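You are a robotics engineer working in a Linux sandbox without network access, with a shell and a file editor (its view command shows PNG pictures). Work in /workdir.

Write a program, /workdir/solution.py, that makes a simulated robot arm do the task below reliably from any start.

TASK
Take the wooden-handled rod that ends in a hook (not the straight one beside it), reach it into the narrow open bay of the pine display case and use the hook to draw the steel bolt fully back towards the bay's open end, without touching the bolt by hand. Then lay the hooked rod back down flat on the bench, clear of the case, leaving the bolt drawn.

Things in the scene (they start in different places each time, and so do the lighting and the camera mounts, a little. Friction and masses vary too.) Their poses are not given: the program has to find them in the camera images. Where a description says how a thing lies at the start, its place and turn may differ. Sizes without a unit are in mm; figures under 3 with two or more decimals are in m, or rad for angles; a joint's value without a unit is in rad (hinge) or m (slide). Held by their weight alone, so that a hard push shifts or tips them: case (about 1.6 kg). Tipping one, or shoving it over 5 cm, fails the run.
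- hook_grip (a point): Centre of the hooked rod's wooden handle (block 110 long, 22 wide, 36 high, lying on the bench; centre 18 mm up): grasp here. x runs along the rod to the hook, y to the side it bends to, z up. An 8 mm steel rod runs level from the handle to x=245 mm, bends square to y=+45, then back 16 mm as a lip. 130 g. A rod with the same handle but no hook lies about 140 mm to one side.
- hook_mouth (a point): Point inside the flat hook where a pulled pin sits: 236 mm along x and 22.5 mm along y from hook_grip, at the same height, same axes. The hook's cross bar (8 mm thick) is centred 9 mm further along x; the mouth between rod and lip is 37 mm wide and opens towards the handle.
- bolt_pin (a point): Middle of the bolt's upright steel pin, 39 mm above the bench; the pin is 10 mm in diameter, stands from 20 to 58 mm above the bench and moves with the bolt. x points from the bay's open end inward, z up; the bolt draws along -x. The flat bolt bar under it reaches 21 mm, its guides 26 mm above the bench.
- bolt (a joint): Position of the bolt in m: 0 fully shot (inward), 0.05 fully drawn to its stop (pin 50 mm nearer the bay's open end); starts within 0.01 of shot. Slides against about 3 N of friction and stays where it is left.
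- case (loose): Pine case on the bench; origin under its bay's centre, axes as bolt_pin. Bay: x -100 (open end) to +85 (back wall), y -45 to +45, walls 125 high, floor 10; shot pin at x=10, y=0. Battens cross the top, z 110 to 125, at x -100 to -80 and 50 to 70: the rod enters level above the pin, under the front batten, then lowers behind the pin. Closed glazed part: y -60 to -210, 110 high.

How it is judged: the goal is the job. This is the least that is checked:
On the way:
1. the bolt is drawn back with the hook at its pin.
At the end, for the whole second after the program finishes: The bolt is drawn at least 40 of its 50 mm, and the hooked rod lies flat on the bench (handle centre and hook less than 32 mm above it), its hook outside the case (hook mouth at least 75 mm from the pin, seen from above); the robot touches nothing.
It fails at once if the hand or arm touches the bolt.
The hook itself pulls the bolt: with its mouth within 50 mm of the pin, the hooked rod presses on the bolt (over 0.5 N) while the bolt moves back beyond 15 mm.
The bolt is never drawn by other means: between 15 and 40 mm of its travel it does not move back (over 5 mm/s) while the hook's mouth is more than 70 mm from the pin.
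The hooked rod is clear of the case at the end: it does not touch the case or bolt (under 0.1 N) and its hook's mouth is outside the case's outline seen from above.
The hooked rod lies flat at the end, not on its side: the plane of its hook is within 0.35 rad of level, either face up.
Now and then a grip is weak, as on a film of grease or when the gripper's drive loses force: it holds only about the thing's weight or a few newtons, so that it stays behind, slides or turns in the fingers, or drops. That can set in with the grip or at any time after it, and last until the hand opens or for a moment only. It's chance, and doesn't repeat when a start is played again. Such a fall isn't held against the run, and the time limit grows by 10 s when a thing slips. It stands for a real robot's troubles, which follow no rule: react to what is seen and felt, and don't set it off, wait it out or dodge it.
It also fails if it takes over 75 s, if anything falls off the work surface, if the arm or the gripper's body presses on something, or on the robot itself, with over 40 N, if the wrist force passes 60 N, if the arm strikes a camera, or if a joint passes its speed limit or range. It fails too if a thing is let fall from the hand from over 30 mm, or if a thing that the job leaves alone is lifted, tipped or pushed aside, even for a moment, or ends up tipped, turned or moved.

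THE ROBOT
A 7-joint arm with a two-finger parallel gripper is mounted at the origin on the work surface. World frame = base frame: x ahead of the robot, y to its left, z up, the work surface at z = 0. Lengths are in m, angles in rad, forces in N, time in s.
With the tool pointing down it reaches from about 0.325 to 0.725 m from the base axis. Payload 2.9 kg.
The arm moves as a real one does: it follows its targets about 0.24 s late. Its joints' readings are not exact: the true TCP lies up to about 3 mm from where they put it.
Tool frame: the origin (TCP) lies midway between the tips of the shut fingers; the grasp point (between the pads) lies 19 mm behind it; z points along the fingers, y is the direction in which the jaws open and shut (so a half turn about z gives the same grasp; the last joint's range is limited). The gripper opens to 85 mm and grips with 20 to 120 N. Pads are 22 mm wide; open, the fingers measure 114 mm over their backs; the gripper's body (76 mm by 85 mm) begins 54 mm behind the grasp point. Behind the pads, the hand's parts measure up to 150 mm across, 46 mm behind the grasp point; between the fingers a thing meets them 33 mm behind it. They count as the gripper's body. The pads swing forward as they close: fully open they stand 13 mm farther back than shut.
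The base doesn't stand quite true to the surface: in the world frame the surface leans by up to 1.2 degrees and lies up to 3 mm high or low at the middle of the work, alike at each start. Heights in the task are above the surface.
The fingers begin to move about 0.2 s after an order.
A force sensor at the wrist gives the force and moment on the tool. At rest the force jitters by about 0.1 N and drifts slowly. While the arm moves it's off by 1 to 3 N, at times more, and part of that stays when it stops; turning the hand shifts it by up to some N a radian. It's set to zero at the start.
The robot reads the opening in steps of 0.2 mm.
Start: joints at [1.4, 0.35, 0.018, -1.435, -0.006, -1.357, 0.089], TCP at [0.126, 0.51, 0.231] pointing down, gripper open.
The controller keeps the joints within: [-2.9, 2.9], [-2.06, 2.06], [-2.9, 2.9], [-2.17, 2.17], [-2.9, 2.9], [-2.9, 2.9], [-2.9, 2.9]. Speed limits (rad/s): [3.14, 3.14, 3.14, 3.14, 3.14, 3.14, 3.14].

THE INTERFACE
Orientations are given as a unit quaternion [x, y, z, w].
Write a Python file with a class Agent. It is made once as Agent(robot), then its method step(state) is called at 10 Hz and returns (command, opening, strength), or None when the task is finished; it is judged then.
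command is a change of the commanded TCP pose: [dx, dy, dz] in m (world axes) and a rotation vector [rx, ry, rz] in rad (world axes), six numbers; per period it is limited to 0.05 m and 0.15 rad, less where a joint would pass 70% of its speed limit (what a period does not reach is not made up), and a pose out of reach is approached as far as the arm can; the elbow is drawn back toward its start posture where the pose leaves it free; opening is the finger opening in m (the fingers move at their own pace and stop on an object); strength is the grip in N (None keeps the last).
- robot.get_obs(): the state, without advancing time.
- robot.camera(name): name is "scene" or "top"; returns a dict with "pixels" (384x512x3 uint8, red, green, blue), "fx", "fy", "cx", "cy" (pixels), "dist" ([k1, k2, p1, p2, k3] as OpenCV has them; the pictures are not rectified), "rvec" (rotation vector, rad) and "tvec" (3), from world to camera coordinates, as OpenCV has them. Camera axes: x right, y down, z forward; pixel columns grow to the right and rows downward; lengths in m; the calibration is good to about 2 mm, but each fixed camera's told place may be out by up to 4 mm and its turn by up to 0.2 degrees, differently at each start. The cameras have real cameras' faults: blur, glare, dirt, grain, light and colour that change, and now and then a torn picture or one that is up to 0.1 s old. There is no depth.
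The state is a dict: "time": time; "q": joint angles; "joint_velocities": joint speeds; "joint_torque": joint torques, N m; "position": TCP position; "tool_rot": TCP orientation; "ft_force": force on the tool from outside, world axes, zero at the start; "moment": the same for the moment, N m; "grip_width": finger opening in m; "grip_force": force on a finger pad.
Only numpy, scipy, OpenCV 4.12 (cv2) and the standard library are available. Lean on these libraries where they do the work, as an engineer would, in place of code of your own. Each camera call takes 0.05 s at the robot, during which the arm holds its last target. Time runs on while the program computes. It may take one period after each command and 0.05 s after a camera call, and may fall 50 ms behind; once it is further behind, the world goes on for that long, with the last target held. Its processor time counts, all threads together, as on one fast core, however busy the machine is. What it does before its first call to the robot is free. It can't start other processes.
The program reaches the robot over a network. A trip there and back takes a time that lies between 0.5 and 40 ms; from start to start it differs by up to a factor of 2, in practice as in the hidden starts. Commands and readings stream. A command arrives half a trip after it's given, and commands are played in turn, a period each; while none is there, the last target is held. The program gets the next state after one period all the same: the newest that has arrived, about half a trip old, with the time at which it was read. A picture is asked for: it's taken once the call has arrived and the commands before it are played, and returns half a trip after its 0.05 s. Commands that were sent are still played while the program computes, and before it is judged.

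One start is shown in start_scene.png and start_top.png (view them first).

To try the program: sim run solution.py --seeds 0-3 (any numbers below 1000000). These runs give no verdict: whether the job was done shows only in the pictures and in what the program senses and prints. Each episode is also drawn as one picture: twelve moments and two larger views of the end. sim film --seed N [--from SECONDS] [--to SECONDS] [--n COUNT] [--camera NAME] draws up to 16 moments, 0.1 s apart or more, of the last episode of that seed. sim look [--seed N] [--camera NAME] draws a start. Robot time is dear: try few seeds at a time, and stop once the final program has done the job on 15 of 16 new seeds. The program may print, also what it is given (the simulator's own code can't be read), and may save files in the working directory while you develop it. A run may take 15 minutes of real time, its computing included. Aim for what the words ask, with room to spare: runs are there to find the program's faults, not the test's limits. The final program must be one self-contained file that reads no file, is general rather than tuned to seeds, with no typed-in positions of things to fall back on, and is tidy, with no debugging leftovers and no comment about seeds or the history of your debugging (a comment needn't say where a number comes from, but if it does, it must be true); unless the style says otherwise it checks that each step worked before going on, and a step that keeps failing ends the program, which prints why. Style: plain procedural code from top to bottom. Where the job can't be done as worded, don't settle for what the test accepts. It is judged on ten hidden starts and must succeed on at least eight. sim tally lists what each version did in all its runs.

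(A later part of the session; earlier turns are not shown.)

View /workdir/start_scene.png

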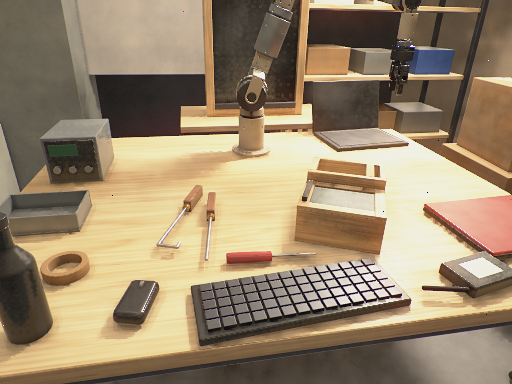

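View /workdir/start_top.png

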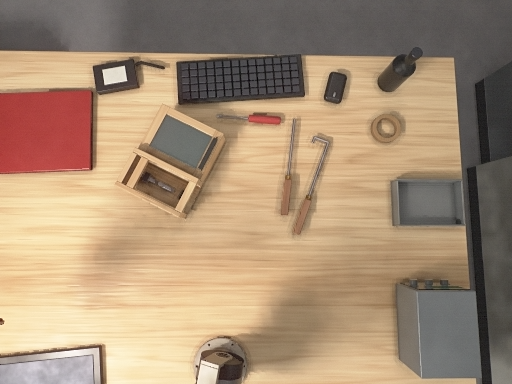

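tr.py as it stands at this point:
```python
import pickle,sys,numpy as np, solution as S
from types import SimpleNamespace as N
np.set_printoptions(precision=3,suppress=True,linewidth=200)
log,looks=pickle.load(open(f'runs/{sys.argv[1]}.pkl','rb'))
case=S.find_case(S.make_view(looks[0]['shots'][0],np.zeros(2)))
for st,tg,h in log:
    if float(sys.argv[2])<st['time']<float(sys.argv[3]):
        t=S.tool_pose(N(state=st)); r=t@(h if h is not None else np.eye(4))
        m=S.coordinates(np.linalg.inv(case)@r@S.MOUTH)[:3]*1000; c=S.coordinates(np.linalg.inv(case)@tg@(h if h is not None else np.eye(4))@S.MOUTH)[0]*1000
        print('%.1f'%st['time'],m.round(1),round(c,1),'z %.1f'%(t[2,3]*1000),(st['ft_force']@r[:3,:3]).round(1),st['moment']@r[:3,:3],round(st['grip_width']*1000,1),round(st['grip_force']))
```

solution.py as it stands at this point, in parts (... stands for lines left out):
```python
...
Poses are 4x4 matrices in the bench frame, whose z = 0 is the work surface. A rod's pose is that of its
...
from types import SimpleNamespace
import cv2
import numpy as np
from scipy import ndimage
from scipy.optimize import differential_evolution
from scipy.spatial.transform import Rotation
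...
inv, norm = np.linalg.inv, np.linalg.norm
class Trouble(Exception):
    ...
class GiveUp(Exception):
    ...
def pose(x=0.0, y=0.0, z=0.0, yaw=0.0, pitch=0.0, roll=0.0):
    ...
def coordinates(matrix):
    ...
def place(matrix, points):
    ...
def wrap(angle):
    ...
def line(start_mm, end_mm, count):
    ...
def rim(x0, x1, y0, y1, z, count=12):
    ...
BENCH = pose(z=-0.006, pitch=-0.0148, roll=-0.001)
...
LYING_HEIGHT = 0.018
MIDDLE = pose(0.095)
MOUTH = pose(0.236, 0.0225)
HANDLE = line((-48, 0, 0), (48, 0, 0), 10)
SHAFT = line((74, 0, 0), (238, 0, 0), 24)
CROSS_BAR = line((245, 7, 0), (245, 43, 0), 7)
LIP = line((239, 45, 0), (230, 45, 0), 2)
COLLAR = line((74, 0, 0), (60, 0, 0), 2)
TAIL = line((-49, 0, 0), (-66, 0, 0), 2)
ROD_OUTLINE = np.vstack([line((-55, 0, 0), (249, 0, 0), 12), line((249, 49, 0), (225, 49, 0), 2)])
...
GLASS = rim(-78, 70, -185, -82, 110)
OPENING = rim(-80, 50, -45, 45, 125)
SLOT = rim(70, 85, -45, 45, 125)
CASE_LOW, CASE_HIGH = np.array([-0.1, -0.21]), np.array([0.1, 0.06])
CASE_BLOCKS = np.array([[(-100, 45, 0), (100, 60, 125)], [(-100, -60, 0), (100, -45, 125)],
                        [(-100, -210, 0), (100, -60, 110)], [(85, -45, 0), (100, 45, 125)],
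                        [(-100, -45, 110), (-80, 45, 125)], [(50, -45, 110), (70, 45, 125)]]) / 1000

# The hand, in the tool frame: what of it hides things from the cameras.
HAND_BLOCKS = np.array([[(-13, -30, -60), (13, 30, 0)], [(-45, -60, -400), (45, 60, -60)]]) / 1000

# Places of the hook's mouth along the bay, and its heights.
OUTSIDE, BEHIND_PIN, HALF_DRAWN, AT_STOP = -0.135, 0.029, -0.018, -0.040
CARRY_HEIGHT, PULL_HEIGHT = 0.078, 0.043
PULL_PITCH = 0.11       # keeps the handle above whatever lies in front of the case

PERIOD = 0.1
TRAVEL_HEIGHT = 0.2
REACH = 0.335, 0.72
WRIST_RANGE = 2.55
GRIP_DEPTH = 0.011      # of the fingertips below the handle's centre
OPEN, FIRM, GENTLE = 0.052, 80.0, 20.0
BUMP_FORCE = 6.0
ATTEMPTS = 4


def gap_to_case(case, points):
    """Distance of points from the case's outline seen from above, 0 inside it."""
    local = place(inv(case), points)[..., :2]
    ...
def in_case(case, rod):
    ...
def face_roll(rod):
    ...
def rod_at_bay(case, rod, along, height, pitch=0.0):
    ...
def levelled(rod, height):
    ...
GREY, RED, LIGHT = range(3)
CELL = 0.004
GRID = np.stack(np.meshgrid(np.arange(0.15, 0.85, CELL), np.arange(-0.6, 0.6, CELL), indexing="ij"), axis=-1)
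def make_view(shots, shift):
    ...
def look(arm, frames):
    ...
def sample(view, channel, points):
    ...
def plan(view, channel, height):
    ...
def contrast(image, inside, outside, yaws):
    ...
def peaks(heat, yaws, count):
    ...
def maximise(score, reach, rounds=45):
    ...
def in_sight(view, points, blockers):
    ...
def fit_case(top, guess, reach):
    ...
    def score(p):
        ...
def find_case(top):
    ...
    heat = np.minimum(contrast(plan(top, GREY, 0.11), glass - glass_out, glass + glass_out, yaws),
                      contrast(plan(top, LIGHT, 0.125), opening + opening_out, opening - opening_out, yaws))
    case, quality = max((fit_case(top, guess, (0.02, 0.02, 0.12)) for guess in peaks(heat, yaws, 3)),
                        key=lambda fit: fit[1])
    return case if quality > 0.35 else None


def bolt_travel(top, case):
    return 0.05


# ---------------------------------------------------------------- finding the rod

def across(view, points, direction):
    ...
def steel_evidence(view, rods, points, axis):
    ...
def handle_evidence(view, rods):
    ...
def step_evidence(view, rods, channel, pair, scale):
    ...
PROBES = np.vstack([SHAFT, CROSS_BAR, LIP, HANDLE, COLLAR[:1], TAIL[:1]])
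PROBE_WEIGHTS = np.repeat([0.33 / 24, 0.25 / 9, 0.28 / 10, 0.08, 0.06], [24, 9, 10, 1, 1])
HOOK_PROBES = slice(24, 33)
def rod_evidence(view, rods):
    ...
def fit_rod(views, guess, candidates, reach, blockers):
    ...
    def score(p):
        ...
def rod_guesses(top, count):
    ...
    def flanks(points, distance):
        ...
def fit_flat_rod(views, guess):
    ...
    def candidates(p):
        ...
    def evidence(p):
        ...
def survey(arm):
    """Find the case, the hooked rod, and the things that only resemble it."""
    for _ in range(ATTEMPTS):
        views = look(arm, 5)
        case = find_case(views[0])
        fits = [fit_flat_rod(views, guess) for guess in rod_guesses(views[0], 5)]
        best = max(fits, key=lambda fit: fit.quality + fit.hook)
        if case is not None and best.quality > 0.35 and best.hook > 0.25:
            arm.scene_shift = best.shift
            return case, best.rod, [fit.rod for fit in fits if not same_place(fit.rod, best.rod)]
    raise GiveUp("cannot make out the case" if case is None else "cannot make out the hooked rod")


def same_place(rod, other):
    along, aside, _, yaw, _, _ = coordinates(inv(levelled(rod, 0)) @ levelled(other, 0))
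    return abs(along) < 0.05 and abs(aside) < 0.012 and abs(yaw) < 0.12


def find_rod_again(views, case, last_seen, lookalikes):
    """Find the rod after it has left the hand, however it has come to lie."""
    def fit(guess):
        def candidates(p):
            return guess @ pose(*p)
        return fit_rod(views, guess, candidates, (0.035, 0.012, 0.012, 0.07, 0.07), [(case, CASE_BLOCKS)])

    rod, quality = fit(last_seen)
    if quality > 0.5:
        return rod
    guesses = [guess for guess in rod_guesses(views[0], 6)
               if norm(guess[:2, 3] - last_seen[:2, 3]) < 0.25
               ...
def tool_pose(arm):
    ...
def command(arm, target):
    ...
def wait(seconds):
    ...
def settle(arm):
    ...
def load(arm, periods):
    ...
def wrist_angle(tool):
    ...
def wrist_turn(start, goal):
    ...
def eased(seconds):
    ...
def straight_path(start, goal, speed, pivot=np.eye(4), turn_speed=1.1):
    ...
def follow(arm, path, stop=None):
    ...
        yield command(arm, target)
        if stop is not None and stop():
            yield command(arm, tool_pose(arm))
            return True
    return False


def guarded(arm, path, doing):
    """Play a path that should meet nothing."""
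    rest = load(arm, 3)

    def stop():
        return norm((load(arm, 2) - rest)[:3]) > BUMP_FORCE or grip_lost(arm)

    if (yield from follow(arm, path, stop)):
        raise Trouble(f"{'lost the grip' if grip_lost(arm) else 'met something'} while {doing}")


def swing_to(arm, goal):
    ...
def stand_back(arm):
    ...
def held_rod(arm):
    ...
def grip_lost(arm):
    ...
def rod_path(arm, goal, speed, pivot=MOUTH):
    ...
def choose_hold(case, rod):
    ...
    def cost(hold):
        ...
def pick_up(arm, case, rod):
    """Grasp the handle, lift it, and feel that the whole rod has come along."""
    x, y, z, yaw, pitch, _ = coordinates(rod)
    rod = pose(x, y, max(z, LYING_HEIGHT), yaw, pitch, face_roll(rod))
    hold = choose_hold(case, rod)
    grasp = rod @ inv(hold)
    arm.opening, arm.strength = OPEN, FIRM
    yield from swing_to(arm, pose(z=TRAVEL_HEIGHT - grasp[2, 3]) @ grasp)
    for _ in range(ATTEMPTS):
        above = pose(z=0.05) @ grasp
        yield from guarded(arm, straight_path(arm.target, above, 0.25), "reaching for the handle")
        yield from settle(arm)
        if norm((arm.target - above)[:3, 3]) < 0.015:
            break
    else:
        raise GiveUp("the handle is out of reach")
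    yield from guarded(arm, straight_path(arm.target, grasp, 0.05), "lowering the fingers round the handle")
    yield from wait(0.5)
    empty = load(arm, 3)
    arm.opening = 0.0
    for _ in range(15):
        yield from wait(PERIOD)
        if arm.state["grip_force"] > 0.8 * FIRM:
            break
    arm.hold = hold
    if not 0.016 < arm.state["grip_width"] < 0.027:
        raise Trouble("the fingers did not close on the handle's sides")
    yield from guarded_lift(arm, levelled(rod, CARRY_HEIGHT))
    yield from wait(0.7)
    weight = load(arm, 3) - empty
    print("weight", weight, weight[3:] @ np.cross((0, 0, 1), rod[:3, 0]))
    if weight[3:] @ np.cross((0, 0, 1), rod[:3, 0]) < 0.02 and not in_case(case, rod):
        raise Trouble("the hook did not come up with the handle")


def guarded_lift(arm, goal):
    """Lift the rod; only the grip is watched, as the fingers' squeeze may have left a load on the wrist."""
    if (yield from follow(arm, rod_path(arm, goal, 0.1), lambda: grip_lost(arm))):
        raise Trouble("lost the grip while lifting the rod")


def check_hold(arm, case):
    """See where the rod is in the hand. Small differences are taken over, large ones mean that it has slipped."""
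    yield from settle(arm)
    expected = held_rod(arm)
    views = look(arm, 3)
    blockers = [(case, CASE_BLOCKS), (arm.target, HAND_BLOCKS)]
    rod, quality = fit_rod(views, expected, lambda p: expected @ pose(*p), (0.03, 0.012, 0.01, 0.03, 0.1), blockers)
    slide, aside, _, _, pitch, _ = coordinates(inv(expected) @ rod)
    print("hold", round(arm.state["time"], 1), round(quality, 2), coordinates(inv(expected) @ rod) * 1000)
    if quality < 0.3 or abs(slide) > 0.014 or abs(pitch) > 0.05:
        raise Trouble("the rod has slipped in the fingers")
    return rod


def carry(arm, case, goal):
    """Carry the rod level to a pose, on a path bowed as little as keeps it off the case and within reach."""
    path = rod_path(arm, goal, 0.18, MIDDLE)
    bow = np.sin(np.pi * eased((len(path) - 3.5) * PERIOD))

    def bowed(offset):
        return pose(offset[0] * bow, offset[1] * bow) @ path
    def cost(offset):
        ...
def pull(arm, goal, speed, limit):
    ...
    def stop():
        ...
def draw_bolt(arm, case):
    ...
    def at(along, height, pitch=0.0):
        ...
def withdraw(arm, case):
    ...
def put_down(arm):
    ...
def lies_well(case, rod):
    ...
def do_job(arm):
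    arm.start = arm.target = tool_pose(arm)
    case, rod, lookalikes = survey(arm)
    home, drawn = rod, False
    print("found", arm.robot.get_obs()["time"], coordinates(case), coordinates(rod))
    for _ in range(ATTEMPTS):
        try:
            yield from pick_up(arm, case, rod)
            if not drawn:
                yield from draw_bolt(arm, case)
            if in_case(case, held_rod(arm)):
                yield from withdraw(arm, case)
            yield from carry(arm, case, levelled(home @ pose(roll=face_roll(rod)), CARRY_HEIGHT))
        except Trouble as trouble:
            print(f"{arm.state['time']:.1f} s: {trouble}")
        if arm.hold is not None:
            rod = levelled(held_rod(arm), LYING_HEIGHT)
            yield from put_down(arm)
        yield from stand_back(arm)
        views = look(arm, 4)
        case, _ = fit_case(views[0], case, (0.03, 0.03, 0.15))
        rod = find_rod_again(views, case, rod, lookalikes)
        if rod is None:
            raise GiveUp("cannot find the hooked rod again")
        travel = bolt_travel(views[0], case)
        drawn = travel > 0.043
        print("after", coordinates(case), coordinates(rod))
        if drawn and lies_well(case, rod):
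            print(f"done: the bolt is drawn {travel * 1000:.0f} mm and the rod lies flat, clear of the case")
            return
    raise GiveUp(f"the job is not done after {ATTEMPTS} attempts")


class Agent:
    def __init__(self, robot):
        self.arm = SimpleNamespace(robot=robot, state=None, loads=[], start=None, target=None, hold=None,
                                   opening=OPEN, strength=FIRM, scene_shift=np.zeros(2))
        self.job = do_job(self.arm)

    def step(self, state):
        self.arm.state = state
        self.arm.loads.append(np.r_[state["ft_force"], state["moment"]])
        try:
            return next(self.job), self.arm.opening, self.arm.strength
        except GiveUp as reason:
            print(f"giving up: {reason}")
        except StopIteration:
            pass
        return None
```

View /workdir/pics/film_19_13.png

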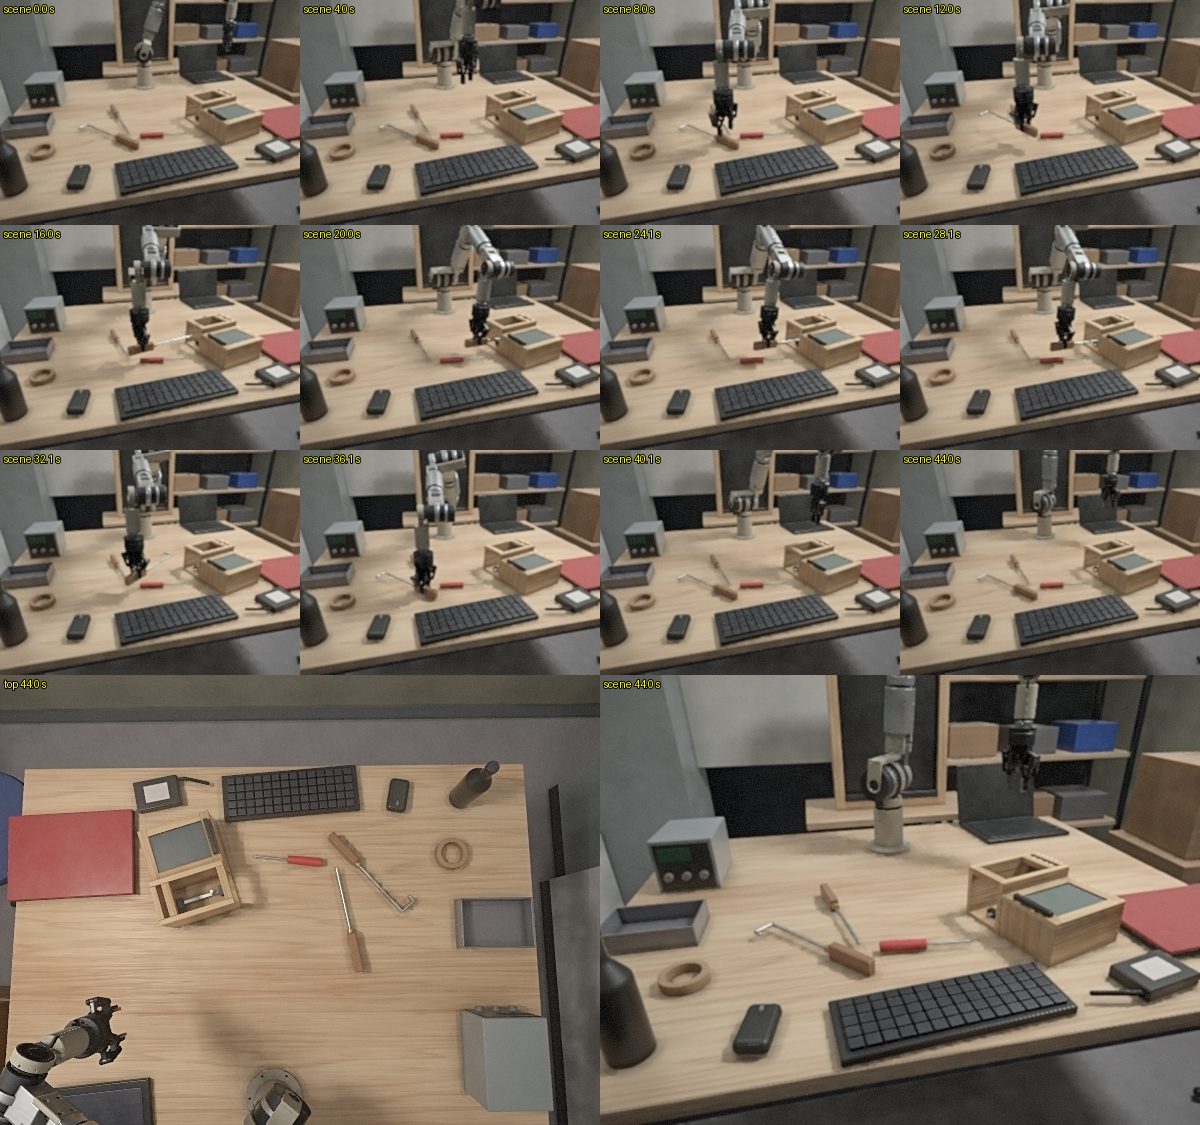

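```bash
cd /workdir; cat > bolt.py <<'E'
import pickle,sys,glob,cv2,numpy as np, solution as S
rows=[]
for f in sorted(glob.glob('runs/*.pkl'))[:4]:
    log,looks=pickle.load(open(f,'rb'));case=None
    for lk in (looks[0],looks[3],looks[4],looks[-1]):
        top=S.make_view(lk['shots'][0],np.zeros(2))
        case,q=(S.find_case(top),0) if case is None else S.fit_case(top,case,(.03,.03,.15))
        print(f,S.coordinates(case)[[0,1,3]],q)
        X,Y=np.meshgrid(np.arange(-.12,.11,.0005),np.arange(.04,-.04,-.0005))
        P=S.place(case,np.dstack([X,Y,0*X+.021]))
        px=np.mean([s['pixels'] for s in lk['shots'][0]],0).astype('f4');top.maps+=list(cv2.split(px))
        im=np.dstack([S.sample(top,c,P) for c in (5,4,3)]).astype('u1')
        g=[cv2.cvtColor(np.clip(128+(a-np.median(a))*k,0,255).astype('u1'),8) for a,k in((S.sample(top,0,P),300),(S.sample(top,2,P),120))]
        for x in range(0,460,40): cv2.circle(im,(x,130),1+2*(x==240),(255,0,0),-1)
        rows.append(np.hstack([im]+g))
cv2.imwrite('pics/z.png',np.vstack(rows))
E
python3 bolt.py
```

View /workdir/pics/z.png

```text
runs/67848.pkl [0.5521047  0.22053968 1.8253717 ] 0
runs/67848.pkl [0.55186827 0.22104223 1.82119082] 0.6602450609207153
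runs/67848.pkl [0.55377061 0.21046424 1.86917987] 0.706555962562561
runs/67848.pkl [0.55422448 0.21038638 1.87393204] 0.694439172744751
runs/85896.pkl [0.44120906 0.17941278 1.5705188 ] 0
runs/85896.pkl [0.44104575 0.1801692  1.56738361] 0.7108977437019348
runs/85896.pkl [0.44119635 0.16766928 1.62463975] 0.6767950654029846
runs/85896.pkl [0.44125503 0.16718379 1.62617466] 0.6867212057113647
```

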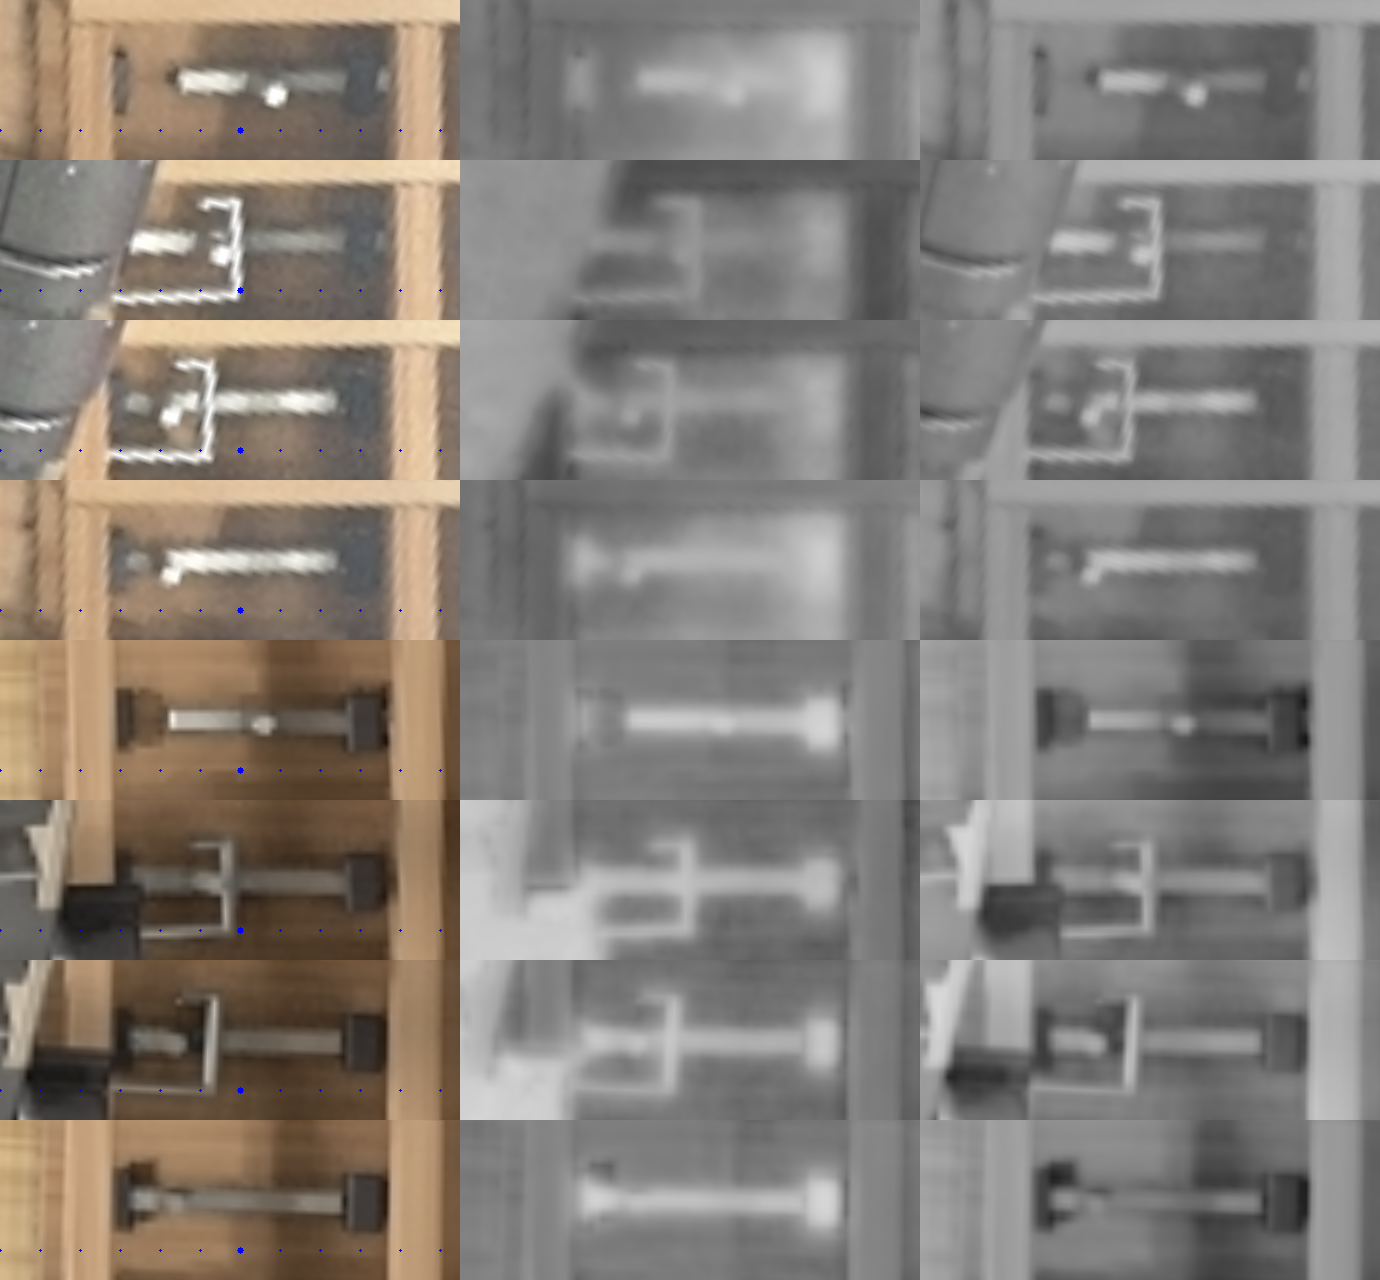

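```bash
cd /workdir; python3 - <<'E'
import re
s=open('solution.py').read()
def sub(a,b,new):
    global s
    i=s.index(a); j=s.index(b,i); s=s[:i]+new+s[j:]
s=s.replace('OPEN, FIRM, GENTLE = 0.052, 80.0, 20.0','OPEN, STRENGTH = 0.052, 50.0\nSENSOR_DEPTH = 0.177    # of the handle below the force sensor')
s=s.replace('arm.opening, arm.strength = OPEN, FIRM','arm.opening = OPEN').replace('opening=OPEN, strength=FIRM','opening=OPEN').replace('self.arm.strength','STRENGTH').replace('FIRM','STRENGTH')
s=s.replace('OUTSIDE, BEHIND_PIN, HALF_DRAWN, AT_STOP = -0.135, 0.029, -0.018, -0.040','OUTSIDE, BEHIND_PIN, SHOT, HALF_DRAWN, AT_STOP = -0.135, 0.029, 0.010, -0.018, -0.040')
sub('def bolt_travel','# ------','''def bolt_looks_drawn(top, case):
    """Does the bar cover the stretch behind its front guide, where a shot bolt leaves bare floor?"""
    def ridge(points):
        middle, left, right = sample(top, GREY, place(case, points + [[(0, y, 0)] for y in (0, 0.016, -0.016)]))
        return np.mean(middle - (left + right) / 2)

    print("ridge", ridge(line((-48, 0, 21), (-43, 0, 21), 3)), ridge(line((-20, 0, 21), (30, 0, 21), 12)))
    return True


''')
sub('def check_hold','def carry','''def check_hold(arm, case):
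    """Look where the rod sits in the hand: take a small shift over, treat a large one as a slip. Returns the views."""
    yield from settle(arm)
    expected = held_rod(arm)
    views = look(arm, 3)
    rod, quality = fit_rod(views, expected, lambda p: expected @ pose(p[0], p[1], p[2], 0, p[3]),
                           (0.035, 0.012, 0.01, 0.1), [(case, CASE_BLOCKS), (arm.target, HAND_BLOCKS)])
    slide, _, _, _, pitch, _ = coordinates(inv(expected) @ rod)
    print("hold", round(arm.state["time"], 1), round(quality, 2), coordinates(inv(expected) @ rod) * 1000)
    if quality < 0.3 or abs(slide) > 0.014 or abs(pitch) > 0.06:
        raise Trouble("the rod has slipped in the fingers")
    arm.hold = inv(arm.target) @ rod
    return views


''')
sub('def pull','# ------','''def mouth_along(arm, case):
    """How far along the bay the hook's mouth is."""
    return (inv(case) @ held_rod(arm) @ MOUTH)[0, 3]


def move_hook(arm, case, along, height, speed, doing, limit=BUMP_FORCE):
    """Move the hook's mouth to a place on the bay's centre line."""
    pitch = PULL_PITCH if height == PULL_HEIGHT else 0.0
    path = rod_path(arm, rod_at_bay(case, held_rod(arm), along, height, pitch), speed)
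    yield from guarded(arm, path, doing, limit)


def reach_in(arm, case):
    """Reach in over the pin and lower the hook behind it."""
    if not in_case(case, held_rod(arm)):
        yield from carry(arm, case, rod_at_bay(case, held_rod(arm), OUTSIDE, CARRY_HEIGHT))
    yield from check_hold(arm, case)
    yield from move_hook(arm, case, mouth_along(arm, case), CARRY_HEIGHT, 0.05, "lining up with the bay")
    yield from move_hook(arm, case, BEHIND_PIN, CARRY_HEIGHT, 0.1, "reaching into the bay")
    yield from move_hook(arm, case, BEHIND_PIN, PULL_HEIGHT, 0.05, "lowering the hook")
    yield from check_hold(arm, case)


def draw_bolt(arm, case):
    """Pull the pin to its stop and return the case's new pose.

    The case slides under little more force than the bolt, so the stop cannot be felt. The hook is instead
    pulled in stages until it is seen to stand at the stop, wherever the case then is.
    """
    free = load(arm, 3)
    for along in [HALF_DRAWN] + [AT_STOP - 0.003] * 3:
        yield from move_hook(arm, case, along, PULL_HEIGHT, 0.025, "pulling the bolt", PULL_FORCE)
        yield from wait(0.2)
        pull = np.median(arm.loads[-8:], axis=0)[:3] @ case[:3, 0] - free[:3] @ case[:3, 0]
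        top, _ = yield from check_hold(arm, case)
        case, q = fit_case(top, case, (0.03, 0.03, 0.15))
        print("pull", round(pull, 2), round(mouth_along(arm, case), 4), coordinates(case), round(q, 2))
        if mouth_along(arm, case) < AT_STOP + 0.001:
            yield from move_hook(arm, case, AT_STOP + 0.008, PULL_HEIGHT, 0.03, "freeing the hook", PULL_FORCE)
            return case
    raise GiveUp("the case moves along instead of the bolt")


def withdraw(arm, case):
    """Raise the hook above the pin and take it out of the bay."""
    yield from move_hook(arm, case, mouth_along(arm, case), CARRY_HEIGHT, 0.06, "raising the hook")
    yield from move_hook(arm, case, OUTSIDE, CARRY_HEIGHT, 0.1, "leaving the bay")
    yield from check_hold(arm, case)


def put_down(arm, speed):
    """Lower the rod until its handle is borne, and let go. A drooping hook lands first and swings back up."""
    def borne():
        force, moment = np.split(load(arm, 1) - rest, 2)
        rod = held_rod(arm)
        moment = moment - np.cross(SENSOR_DEPTH * arm.target[:3, 2], force)
        on_hook = max(moment @ np.cross(rod[:3, 0], (0, 0, 1)), 0) / MOUTH[0, 3]
        return force[2] - on_hook > 3.5 or force[2] > 20

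    if arm.state["grip_width"] > 0.014:
        yield from wait(0.4)
        rest = load(arm, 2)
        for height, speed in ((LYING_HEIGHT + 0.012, speed), (LYING_HEIGHT - 0.008, 0.01)):
            goal = levelled(held_rod(arm), min(height, held_rod(arm)[2, 3]))
            if (yield from follow(arm, rod_path(arm, goal, speed, np.eye(4)), borne)):
                break
        yield from wait(0.2)
    arm.opening, arm.hold = OPEN, None
    yield from wait(0.6)


''')
s=s.replace('def guarded(arm, path, doing):','def guarded(arm, path, doing, limit=BUMP_FORCE):').replace('[:3]) > BUMP_FORCE or','[:3]) > limit or').replace('BUMP_FORCE = 6.0','BUMP_FORCE, PULL_FORCE = 6.0, 14.0')
sub('    for _ in range(ATTEMPTS):\n        try:','    raise GiveUp(f"the job','''    for _ in range(ATTEMPTS):
        try:
            yield from pick_up(arm, case, rod)
            if not drawn:
                yield from reach_in(arm, case)
                case = yield from draw_bolt(arm, case)
                yield from withdraw(arm, case)
                drawn = True
            yield from carry(arm, case, levelled(home @ pose(roll=face_roll(rod)), CARRY_HEIGHT))
            lowering_speed = 0.06
        except Trouble as trouble:
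            print(f"{arm.state['time']:.1f} s: {trouble}")
            lowering_speed = 0.02
        if arm.hold is not None:
            rod = levelled(held_rod(arm), LYING_HEIGHT)
            yield from put_down(arm, lowering_speed)
        yield from stand_back(arm)
        views = look(arm, 4)
        case, _ = fit_case(views[0], case, (0.03, 0.03, 0.15))
        rod = find_rod_again(views, case, rod, lookalikes)
        if rod is None:
            raise GiveUp("cannot find the hooked rod again")
        drawn = drawn and bolt_looks_drawn(views[0], case)
        print("after", coordinates(case), coordinates(rod))
        if drawn and lies_well(case, rod):
            print("done: the bolt is drawn and the rod lies flat, clear of the case")
            return
''')
open('solution.py','w').write(s)
E
cat solution.py devtail.py > dev.py; sim run dev.py --seeds 4-9
```

```text
seed 4: ran (44.13 s, 3.07 s of it while the program computed)
  peaks (forces smoothed over 0.04 s; joint_speed as a share of its limit): {'wrist_N': 26.2, 'joint_speed': 0.32}
  printed:
    found 3.525 [0.571 0.239 0.    1.394 0.    0.   ] [ 0.4   -0.367  0.018 -0.232  0.     0.   ]
    weight [ 0.064  0.127 -1.076  0.007  0.064  0.003] 0.06398067282670473
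    bow (np.float64(0.0), np.float64(0.0)) 0.0
    hold 15.8 0.66 [  2.119   5.407  -1.413  -0.    -13.27    0.   ]
    hold 20.5 0.54 [ 0.362 -2.243  1.165  0.    11.831 -0.   ]
    hold 24.0 0.71 [ -1.567   0.866  -1.257   0.    -14.757   0.   ]
    pull 2.74 -0.02 [0.572 0.239 0.    1.398 0.    0.   ] 0.65
    hold 26.5 0.74 [ 0.348 -0.639  0.514  0.    -1.009 -0.   ]
    pull 2.57 -0.0404 [0.572 0.238 0.    1.403 0.    0.   ] 0.65
    hold 30.5 0.66 [ 0.762  2.164 -0.912 -0.     5.707  0.   ]
    bow (np.float64(0.0), np.float64(0.0)) 0.0
    ridge 0.24069364 0.21543641
    after [0.571 0.238 0.    1.399 0.    0.   ] [ 0.398 -0.376  0.02  -0.214  0.021 -0.   ]
    done: the bolt is drawn and the rod lies flat, clear of the case
    log 73148 42.125
seed 5: ran (43.67 s, 2.22 s of it while the program computed)
  peaks (forces smoothed over 0.04 s; joint_speed as a share of its limit): {'wrist_N': 9.4, 'joint_speed': 0.39}
  printed:
    found 2.6167 [0.55  0.211 0.    1.253 0.    0.   ] [ 0.594 -0.065  0.018 -1.704  0.     0.   ]
    weight [ 0.176 -0.06  -1.507  0.069 -0.008  0.   ] 0.06961320514196569
    bow (np.float64(0.0), np.float64(0.0)) 0.0
    hold 14.9 0.6 [-2.889  1.977  1.773 -0.     6.821  0.   ]
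    hold 19.5 0.49 [-0.948 -0.705 -0.422  0.    -6.377 -0.   ]
    hold 22.9 0.61 [-1.651 -0.872  1.177  0.    -2.471  0.   ]
    pull 2.79 -0.0205 [0.55  0.211 0.    1.253 0.    0.   ] 0.65
    hold 25.5 0.58 [ 1.372  0.424 -0.514  0.    -1.459 -0.   ]
    pull 2.68 -0.041 [0.55  0.211 0.    1.253 0.    0.   ] 0.67
    hold 29.7 0.61 [0.075 1.299 0.271 0.    8.404 0.   ]
    bow (np.float64(0.0), np.float64(0.0)) 0.0
    ridge 0.1152398 0.19272383
    after [0.55  0.211 0.    1.251 0.    0.   ] [ 0.592 -0.069  0.017 -1.704  0.     0.   ]
    done: the bolt is drawn and the rod lies flat, clear of the case
    log 73958 41.4583
seed 6: ran (44.3 s, 1.95 s of it while the program computed)
  peaks (forces smoothed over 0.04 s; joint_speed as a share of its limit): {'wrist_N': 13.76, 'joint_speed': 0.51}
  printed:
    found 2.3917 [0.45  0.181 0.    1.808 0.    0.   ] [ 0.499 -0.399  0.018  0.515  0.     0.   ]
    weight [ 0.172 -0.175 -1.103 -0.028  0.044  0.008] 0.05217194621502763
    bow (np.float64(0.0), np.float64(0.0)) 0.0
    hold 15.7 0.64 [  5.714   6.408  -5.032  -0.    -12.612   0.   ]
    hold 20.2 0.52 [ 1.61  -0.335  1.969  0.    17.603 -0.   ]
    hold 23.9 0.54 [ -2.724  -0.217   0.339   0.    -16.813   0.   ]
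    pull 2.62 -0.0206 [0.45  0.18  0.    1.803 0.    0.   ] 0.68
    hold 26.5 0.46 [  1.184  -0.933  -0.477   0.    -10.898  -0.   ]
    pull 2.55 -0.0395 [0.45  0.179 0.    1.812 0.    0.   ] 0.71
    hold 30.6 0.62 [-0.045  1.999 -0.852 -0.     9.514  0.   ]
    bow (np.float64(0.0), np.float64(0.0)) 0.0
    ridge 0.22916095 0.21230702
    after [0.451 0.179 0.    1.819 0.    0.   ] [ 0.503 -0.409  0.016  0.516 -0.011  0.   ]
    done: the bolt is drawn and the rod lies flat, clear of the case
    log 93234 42.1667
seed 7: ran (41.71 s, 3.35 s of it while the program computed)
  peaks (forces smoothed over 0.04 s; joint_speed as a share of its limit): {'wrist_N': 10.38, 'joint_speed': 0.25}
  printed:
    found 3.6083 [0.426 0.187 0.    1.566 0.    0.   ] [ 0.542 -0.348  0.018  1.044  0.     0.   ]
    weight [ 0.156 -0.216 -1.6   -0.062  0.031  0.   ] 0.06939803681790847
    bow (np.float64(0.0), np.float64(0.0)) 0.0
    hold 14.1 0.64 [ 1.381  1.462 -2.287  0.    -5.635  0.   ]
    hold 18.7 0.51 [ 0.989 -1.263  0.62   0.    28.482  0.   ]
    hold 22.2 0.56 [ -0.69    2.688  -0.653   0.    -16.106   0.   ]
    pull 2.71 -0.019 [0.426 0.188 0.    1.562 0.    0.   ] 0.76
    hold 24.8 0.54 [-0.729 -1.38   0.166  0.     5.685 -0.   ]
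    pull 2.94 -0.0398 [0.426 0.184 0.    1.581 0.    0.   ] 0.8
    hold 28.8 0.66 [ -0.667  -0.248  -0.032  -0.    -16.429   0.   ]
    bow (np.float64(0.0), np.float64(0.0)) 0.0
    ridge 0.21726792 0.25787762
    after [0.426 0.184 0.    1.586 0.    0.   ] [ 0.543 -0.35   0.018  1.056 -0.001  0.   ]
    done: the bolt is drawn and the rod lies flat, clear of the case
    log 75973 39.6417
seed 8: ran (30.43 s, 0.56 s of it while the program computed)
  peaks (forces smoothed over 0.04 s; joint_speed as a share of its limit): {'wrist_N': 5.48, 'joint_speed': 0.37}
  printed:
    found 1.4417 [0.534 0.261 0.    1.289 0.    0.   ] [ 0.54  -0.235  0.018 -2.473  0.     0.   ]
    weight [ 0.168 -0.182 -1.503  0.045 -0.052  0.001] 0.06846561181606925
    bow (np.float64(0.0), np.float64(0.0)) 0.0
    hold 14.1 0.59 [-7.52  -2.382 -1.05   0.    10.606  0.   ]
    hold 18.9 0.64 [ 2.22  -1.136 -1.033 -0.     1.591  0.   ]
    hold 22.4 0.6 [-0.538  0.411  0.731 -0.    -4.835 -0.   ]
    pull 2.6 -0.0197 [0.533 0.261 0.    1.282 0.    0.   ] 0.59
    hold 25.0 0.68 [-0.154  0.141 -0.262 -0.    -2.749 -0.   ]
    pull 2.64 -0.0383 [0.533 0.256 0.    1.322 0.    0.   ] 0.62
    hold 26.8 0.65 [-0.659  0.31   0.493  0.    -0.279 -0.   ]
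    pull 3.3 -0.0388 [0.532 0.252 0.    1.335 0.    0.   ] 0.6
    hold 28.6 0.66 [ 0.156  0.633 -0.668  0.    -2.828  0.   ]
    pull 3.81 -0.0387 [0.531 0.248 0.    1.362 0.    0.   ] 0.61
    giving up: the case moves along instead of the bolt
    log 04375 28.5667
seed 9: ran (40.82 s, 1.2 s of it while the program computed)
  peaks (forces smoothed over 0.04 s; joint_speed as a share of its limit): {'wrist_N': 8.03, 'joint_speed': 0.42}
  printed:
    found 1.9917 [0.42  0.156 0.    2.014 0.    0.   ] [ 0.621 -0.004  0.018 -1.983  0.     0.   ]
    weight [ 0.182  0.106 -1.703  0.071 -0.028  0.001] 0.07608237498344858
    bow (np.float64(0.0), np.float64(0.0)) 0.0
    hold 13.5 0.55 [ 0.684 -6.303  1.74  -0.    20.449  0.   ]
    hold 18.0 0.55 [ -1.964  -0.801  -1.445   0.    -16.165  -0.   ]
    hold 21.4 0.61 [-0.019  0.295 -0.648 -0.    -2.34  -0.   ]
    pull 2.62 -0.0175 [0.42  0.156 0.    2.015 0.    0.   ] 0.57
    hold 24.0 0.63 [-0.501  0.118  0.681  0.     6.408 -0.   ]
    pull 2.67 -0.0414 [0.421 0.155 0.    2.047 0.    0.   ] 0.6
    hold 28.1 0.55 [ 1.4    1.014  1.106  0.    16.06  -0.   ]
    bow (np.float64(0.0), np.float64(0.0)) 0.0
    ridge 0.15707006 0.20837532
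    after [0.42  0.154 0.    2.025 0.    0.   ] [ 0.632 -0.01   0.018 -2.013  0.001  0.   ]
    done: the bolt is drawn and the rod lies flat, clear of the case
    log 64050 38.7667
seed 4 drawn, picture: /workdir/pics/film_25_4.png
seed 5 drawn, picture: /workdir/pics/film_25_5.png
seed 6 drawn, picture: /workdir/pics/film_25_6.png
seed 7 drawn, picture: /workdir/pics/film_25_7.png
seed 8 drawn, picture: /workdir/pics/film_25_8.png
seed 9 drawn, picture: /workdir/pics/film_25_9.png
6 run
```

```bash
cd /workdir; cat > an.py <<'E'
import pickle,sys,glob,numpy as np, solution as S
from types import SimpleNamespace as N
from scipy.ndimage import median_filter
np.set_printoptions(precision=3,suppress=True,linewidth=220)
for f in sorted(glob.glob('runs/*.pkl')):
    log,looks=pickle.load(open(f,'rb'))
    F=np.array([s['ft_force'] for s,_,_ in log]);T=np.array([s['time'] for s,_,_ in log]);i=np.linalg.norm(F,axis=1).argmax()
    held=[(s,t@h) for s,t,h in log if h is not None]
    r=np.array([S.tool_pose(N(state=s))@h for s,t,h in log if h is not None])
    M=np.array([s['moment']@x[:3,1] for (s,_),x in zip(held,r)]);lev=np.array([abs(x[2,0])<.03 and x[2,3]>.065 for x in r])
    m5=median_filter(M,5)[lev]
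    Fh=np.array([s['ft_force'] for s,_ in held]);F2=((Fh[1:]+Fh[:-1])/2)[lev[1:]]
    print(f,'peak',T[i],F[i],'M med',np.median(m5).round(3),'min5',m5.min().round(3),'maxdev',np.linalg.norm(F2-np.median(F2,0),axis=1).max().round(1), 'q7',np.abs([s['q'][6] for s,_,_ in log]).max().round(2))
    l0=looks[0];top=S.make_view(l0['shots'][0],np.zeros(2));S.bolt_looks_drawn(top,S.find_case(top))
E
python3 an.py; python3 tr.py 73148 10.5 12; python3 tr.py 73148 35 37.5
```

```text
runs/04375.pkl peak 24.4833 [ 3.06   5.99  -1.127] M med 0.061 min5 0.044 maxdev 2.6 q7 2.13
ridge 0.02121522 0.26713935
runs/64050.pkl peak 34.0667 [-2.221 -1.078  7.434] M med 0.088 min5 0.055 maxdev 2.2 q7 1.23
ridge -0.010304719 0.19363849
runs/67848.pkl peak 10.0083 [ 0.257  1.682 13.929] M med 0.08 min5 0.048 maxdev 1.6 q7 1.52
ridge -0.0016140938 0.11912477
runs/73148.pkl peak 37.225 [-4.2    6.06  25.166] M med 0.062 min5 0.024 maxdev 1.5 q7 1.55
ridge 0.042943347 0.21191674
runs/73958.pkl peak 36.5583 [-1.034 -0.545  9.358] M med 0.059 min5 -0.018 maxdev 2.3 q7 1.66
ridge 0.024411103 0.1817107
runs/75973.pkl peak 34.7417 [-2.851  1.326 10.068] M med 0.094 min5 0.053 maxdev 1.1 q7 1.79
ridge 0.018933147 0.25418964
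runs/85896.pkl peak 34.7833 [-3.782  3.619 20.349] M med 0.057 min5 0.026 maxdev 1.4 q7 1.91
ridge 0.0104366345 0.24482559
runs/93234.pkl peak 37.1667 [-1.997  1.521 13.467] M med 0.051 min5 -0.008 maxdev 1.5 q7 2.02
ridge 0.034777682 0.20377316
10.5 [-662.7 -171.7    8.8] -661.9 z 8.8 [-0.3 -1.   0.2] [ 0.028 -0.016  0.014] 52.1 0
10.6 [-662.7 -171.7    8. ] -661.9 z 7.9 [-0.2 -1.  -0. ] [ 0.035 -0.015  0.013] 52.1 0
10.7 [-662.7 -171.7    7.5] -661.9 z 7.5 [-0.3 -0.9  0.1] [ 0.031 -0.019  0.01 ] 52.1 0
10.8 [-662.7 -171.6    7.1] -661.9 z 7.1 [-0.1 -1.   0.1] [ 0.031 -0.013  0.008] 52.1 0
10.9 [-662.6 -171.6    6.6] -661.9 z 6.8 [-0.2 -1.1  0.1] [ 0.03  -0.021  0.011] 52.1 0
11.0 [-662.6 -171.4    6.2] -661.9 z 6.5 [-0.2 -1.2 -0.2] [ 0.032 -0.011  0.009] 52.1 0
11.1 [-662.5 -171.3    5.8] -661.9 z 6.2 [-0.2 -1.1 -0.1] [ 0.028 -0.02   0.008] 42.4 0
11.2 [-662.5 -171.2    5.4] -661.9 z 5.9 [-0.3 -1.1 -0.1] [ 0.031 -0.015  0.011] 27.5 0
11.3 [-619.1 -173.8   16.3] -617.0 z 6.0 [ 0.1  2.3 11.3] [ 0.297 -0.173 -0.012] 21.2 52
11.4 [-618.9 -173.8   16.2] -617.0 z 6.0 [-0.3  1.9  7.3] [ 0.156 -0.021 -0.079] 21.2 52
11.5 [-618.7 -173.8   16.1] -617.0 z 6.0 [-0.3  1.5  3.9] [ 0.073 -0.029 -0.043] 21.2 51
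11.6 [-618.4 -173.6   16.8] -617.0 z 6.6 [-0.1  0.9 -2. ] [ 0.033  0.076 -0.014] 21.2 51
11.7 [-617.6 -172.8   20.6] -617.0 z 10.6 [ 0.   1.4 -1.5] [ 0.017  0.059 -0.009] 21.2 51
11.8 [-616.7 -171.4   26.3] -617.0 z 16.8 [-0.1  1.1 -1.2] [ 0.012  0.066 -0.011] 21.2 51
11.9 [-616.5 -171.3   34.9] -617.0 z 25.4 [-0.6  0.6 -0.3] [ 0.019  0.066 -0.006] 21.2 51
35.0 [-617.1 -174.2   31.3] -617.0 z 22.2 [ 0.   1.1 -1.2] [ 0.022  0.062 -0.01 ] 21.2 51
35.1 [-617.1 -174.3   30. ] -617.0 z 20.9 [-0.   1.1 -1.2] [ 0.017  0.063 -0.011] 21.2 51
35.2 [-617.1 -174.3   29. ] -617.0 z 19.9 [ 0.1  1.  -1. ] [ 0.019  0.072 -0.008] 21.2 51
35.3 [-617.1 -174.3   28.1] -617.0 z 19.0 [-0.1  0.9 -1.4] [ 0.025  0.07  -0.013] 21.2 51
35.4 [-617.1 -174.3   27.3] -617.0 z 18.2 [-0.2  0.9 -1.1] [ 0.02   0.062 -0.007] 21.2 51
35.5 [-617.1 -174.3   26.5] -617.0 z 17.3 [-0.1  0.9 -1.2] [ 0.022  0.07  -0.011] 21.2 51
35.6 [-617.1 -174.2   25.2] -617.0 z 16.1 [ 0.   1.1 -1.1] [ 0.026  0.074 -0.012] 21.2 51
35.7 [-617.1 -174.2   24.1] -617.0 z 15.1 [-0.2  1.1 -1.4] [ 0.028  0.069 -0.007] 21.2 51
35.8 [-617.1 -174.2   23.1] -617.0 z 14.1 [-0.1  1.  -1.1] [ 0.026  0.07  -0.01 ] 21.2 51
35.9 [-617.1 -174.2   22.2] -617.0 z 13.1 [ 0.   0.9 -1.2] [ 0.025  0.069 -0.009] 21.2 51
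36.0 [-617.1 -174.2   21.2] -617.0 z 12.1 [ 0.1  1.  -1. ] [ 0.023  0.065 -0.014] 21.2 51
36.1 [-617.1 -174.2   20.2] -617.0 z 11.1 [-0.2  1.2 -1.2] [ 0.03   0.068 -0.011] 21.2 51
36.2 [-617.1 -174.2   19.2] -617.0 z 10.1 [-0.1  1.2 -1.1] [ 0.029  0.067 -0.008] 21.2 51
36.3 [-617.1 -174.2   18.2] -617.0 z 9.1 [-0.1  1.2 -1.1] [ 0.024  0.063 -0.008] 21.2 51
36.4 [-617.1 -174.2   17.2] -617.0 z 8.1 [-0.1  0.8 -1. ] [ 0.027  0.061 -0.008] 21.2 51
36.5 [-617.1 -174.2   16.2] -617.0 z 7.1 [-0.3  1.  -1.2] [ 0.027  0.062 -0.009] 21.2 51
36.6 [-616.8 -174.2   15.5] -617.0 z 6.4 [-0.6  1.3  2.1] [ 0.059 -0.005 -0.007] 21.2 51
36.7 [-615.7 -174.    15.2] -615.7 z 6.1 [-2.3  2.2  7.1] [0.271 0.033 0.063] 21.2 52
36.8 [-615.8 -174.    15. ] -615.7 z 5.9 [-4.1  3.3 13.2] [0.477 0.135 0.085] 21.2 52
36.9 [-615.8 -174.2   15. ] -615.7 z 5.9 [-4.3  3.6 16.5] [0.587 0.153 0.073] 21.2 53
37.0 [-666.1 -169.9    3.1] -666.1 z 5.9 [ -4.9  -4.5 -20.2] [ 0.729 -0.219 -0.049] 21.2 53
37.1 [-666.1 -170.1    3.1] -666.1 z 5.9 [ -5.3  -4.5 -22.8] [ 0.808 -0.257 -0.029] 21.2 54
37.2 [-666.1 -170.2    3.1] -666.1 z 5.8 [ -5.7  -5.  -25.1] [ 0.858 -0.301 -0.004] 21.2 54
37.3 [-665.  -169.4    0.4] -666.1 z 3.6 [-0.5 -1.6  1.6] [ 0.053 -0.014  0.012] 30.9 0
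37.4 [-665.  -169.4    0.2] -666.1 z 3.5 [-0.4 -1.6  0.3] [ 0.045 -0.024  0.007] 45.8 0
```

```bash
cd /workdir; cat > an2.py <<'E'
import pickle,sys,glob,numpy as np, solution as S
from types import SimpleNamespace as N
from numpy.lib.stride_tricks import sliding_window_view as W
np.set_printoptions(precision=3,suppress=True,linewidth=220)
for f in sorted(glob.glob('runs/*.pkl')):
    log,looks=pickle.load(open(f,'rb'))
    log=[l for l in log if l[2] is not None]
    T=np.array([s['time'] for s,_,_ in log]);tool=np.array([S.tool_pose(N(state=s)) for s,t,h in log]);r=tool@np.array([h for _,_,h in log])
    M=np.array([s['moment']@x[:3,1] for (s,_,_),x in zip(log,r)]);lev=(abs(r[:,2,0])<.03)&(r[:,2,3]>.068)
    P=tool[:,:3,3];v=np.diff(P,axis=0)/np.diff(T)[:,None];a=np.r_[np.zeros((2,3)),np.diff(v,axis=0)/.1];ax=(a*r[:,:3,0]).sum(1)
    m0=np.median(M[lev]);o=[]
    for k in(0,.04,.07):
      for n in(3,5,7):
        m=np.median(W(M+k*ax,n),1)[W(lev,n).all(1)];o.append(m.min()-m0)
    mx=W(M,5).max(1)[W(lev,5).all(1)].min()-m0
    print(f,round(m0,3),np.array(o),round(mx,3))
    if '73958' in f: print(np.c_[T,M,ax][lev].T)
E
python3 an2.py
```

```text
runs/04375.pkl 0.061 [-0.038 -0.017 -0.016 -0.06  -0.021 -0.019 -0.076 -0.024 -0.019] -0.008
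runs/64050.pkl 0.088 [-0.024 -0.016 -0.016 -0.024 -0.021 -0.021 -0.032 -0.028 -0.028] -0.007
runs/67848.pkl 0.08 [-0.025 -0.025 -0.023 -0.025 -0.024 -0.021 -0.038 -0.025 -0.02 ] -0.02
runs/73148.pkl 0.061 [-0.036 -0.03  -0.03  -0.056 -0.033 -0.033 -0.09  -0.04  -0.037] -0.018
runs/73958.pkl 0.06 [-0.078 -0.078 -0.064 -0.081 -0.081 -0.063 -0.084 -0.079 -0.067] -0.058
[[10.617 10.717 10.817 10.917 11.017 11.117 11.217 11.317 11.417 11.517 11.617 11.717 11.817 11.917 12.017 12.117 12.217 12.317 12.417 12.517 12.617 12.717 12.817 12.917 13.017 13.117 13.217 13.317 13.417 13.517 13.617
  13.717 13.817 13.917 14.017 14.117 14.217 14.317 14.417 14.517 14.617 14.717 14.817 14.917 15.667 15.767 15.867 15.967 16.067 16.167 16.267 16.367 16.467 16.567 16.667 16.767 16.867 16.967 17.067 17.167 17.267 17.367
  17.467 17.567 17.667 17.767 17.867 17.967 18.067 18.167 18.267 18.367 18.467 18.567 27.767 27.867 27.967 28.067 28.167 28.267 28.367 28.467 28.567 28.667 28.767 28.867 28.967 29.067 29.167 29.267 29.367 29.467 29.567
  29.667 30.358 30.458 30.558 30.658 30.758 30.858 30.958 31.058 31.158 31.258 31.358 31.458 31.558 31.658 31.758 31.858 31.958 32.058 32.158 32.258 32.358 32.458 32.558 32.658 32.758 32.858 32.958 33.058 33.158 33.258
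  33.358 33.458 33.558 33.658 33.758 33.858 33.958 34.058 34.158]
 [ 0.007 -0.007  0.007  0.001 -0.001  0.003 -0.    -0.001 -0.001 -0.008  0.002 -0.009 -0.    -0.004  0.002 -0.01   0.005  0.017  0.007  0.024  0.013  0.023  0.035  0.028  0.03   0.033  0.04   0.029  0.053  0.041  0.054
   0.064  0.068  0.079  0.07   0.076  0.067  0.073  0.075  0.067  0.078  0.088  0.084  0.083  0.082  0.095  0.082  0.087  0.089  0.11   0.101  0.108  0.108  0.094  0.085  0.12   0.093  0.089  0.094  0.077  0.094  0.093
   0.091  0.094  0.091  0.096  0.083  0.075  0.085  0.076  0.072  0.065  0.059  0.055  0.039  0.04   0.063  0.058  0.06   0.048  0.061 -0.03   0.07   0.076  0.077  0.072  0.088  0.083  0.099  0.08   0.097  0.075  0.077
   0.08   0.074  0.071  0.038  0.073  0.061  0.069  0.066  0.066  0.067  0.07   0.059  0.068  0.056  0.032  0.09   0.049  0.041  0.044  0.04   0.033  0.031  0.03   0.017  0.021  0.001 -0.014  0.021  0.003  0.016  0.019
  -0.028 -0.018 -0.001 -0.034  0.009  0.011  0.018  0.012  0.002]
 [ 0.002  0.001 -0.     0.001 -0.001 -0.001 -0.    -0.001 -0.016 -0.036 -0.065 -0.053 -0.04   0.017  0.057  0.083  0.099  0.1    0.089  0.081  0.177  0.103  0.111  0.111  0.111  0.111  0.111  0.112  0.113  0.078  0.035
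   0.202  0.116  0.113  0.11   0.1    0.069  0.033 -0.023  0.012 -0.078  0.06   0.022 -0.015 -0.027 -0.004 -0.002 -0.     0.001  0.018  0.153  0.19   0.22   0.205  0.108  0.049  0.022  0.012 -0.    -0.007  0.006  0.003
   0.002  0.001  0.004  0.002 -0.029 -0.13  -0.16  -0.157 -0.195 -0.166 -0.232 -0.095 -0.083  0.223  0.103 -0.165 -0.16  -0.138 -0.179 -0.167 -0.417  0.021  0.028  0.03   0.108  0.165  0.066  0.164  0.19   0.181  0.084
   0.042  0.053  0.005 -0.019 -0.091 -0.015  0.028  0.048  0.078  0.092  0.1    0.102  0.1    0.076  0.095 -0.018  0.293  0.105  0.099  0.107  0.105  0.107  0.107  0.106  0.106  0.106  0.105 -0.003  0.071  0.099  0.145
   0.138 -0.08   0.126 -0.089 -0.231  0.097 -0.035 -0.008  0.029]]
runs/75973.pkl 0.092 [-0.039 -0.034 -0.033 -0.055 -0.043 -0.039 -0.067 -0.051 -0.043] -0.028
runs/85896.pkl 0.057 [-0.029 -0.027 -0.023 -0.045 -0.034 -0.025 -0.072 -0.039 -0.03 ] -0.018
runs/93234.pkl 0.051 [-0.073 -0.037 -0.037 -0.079 -0.069 -0.044 -0.101 -0.071 -0.05 ] -0.03
```

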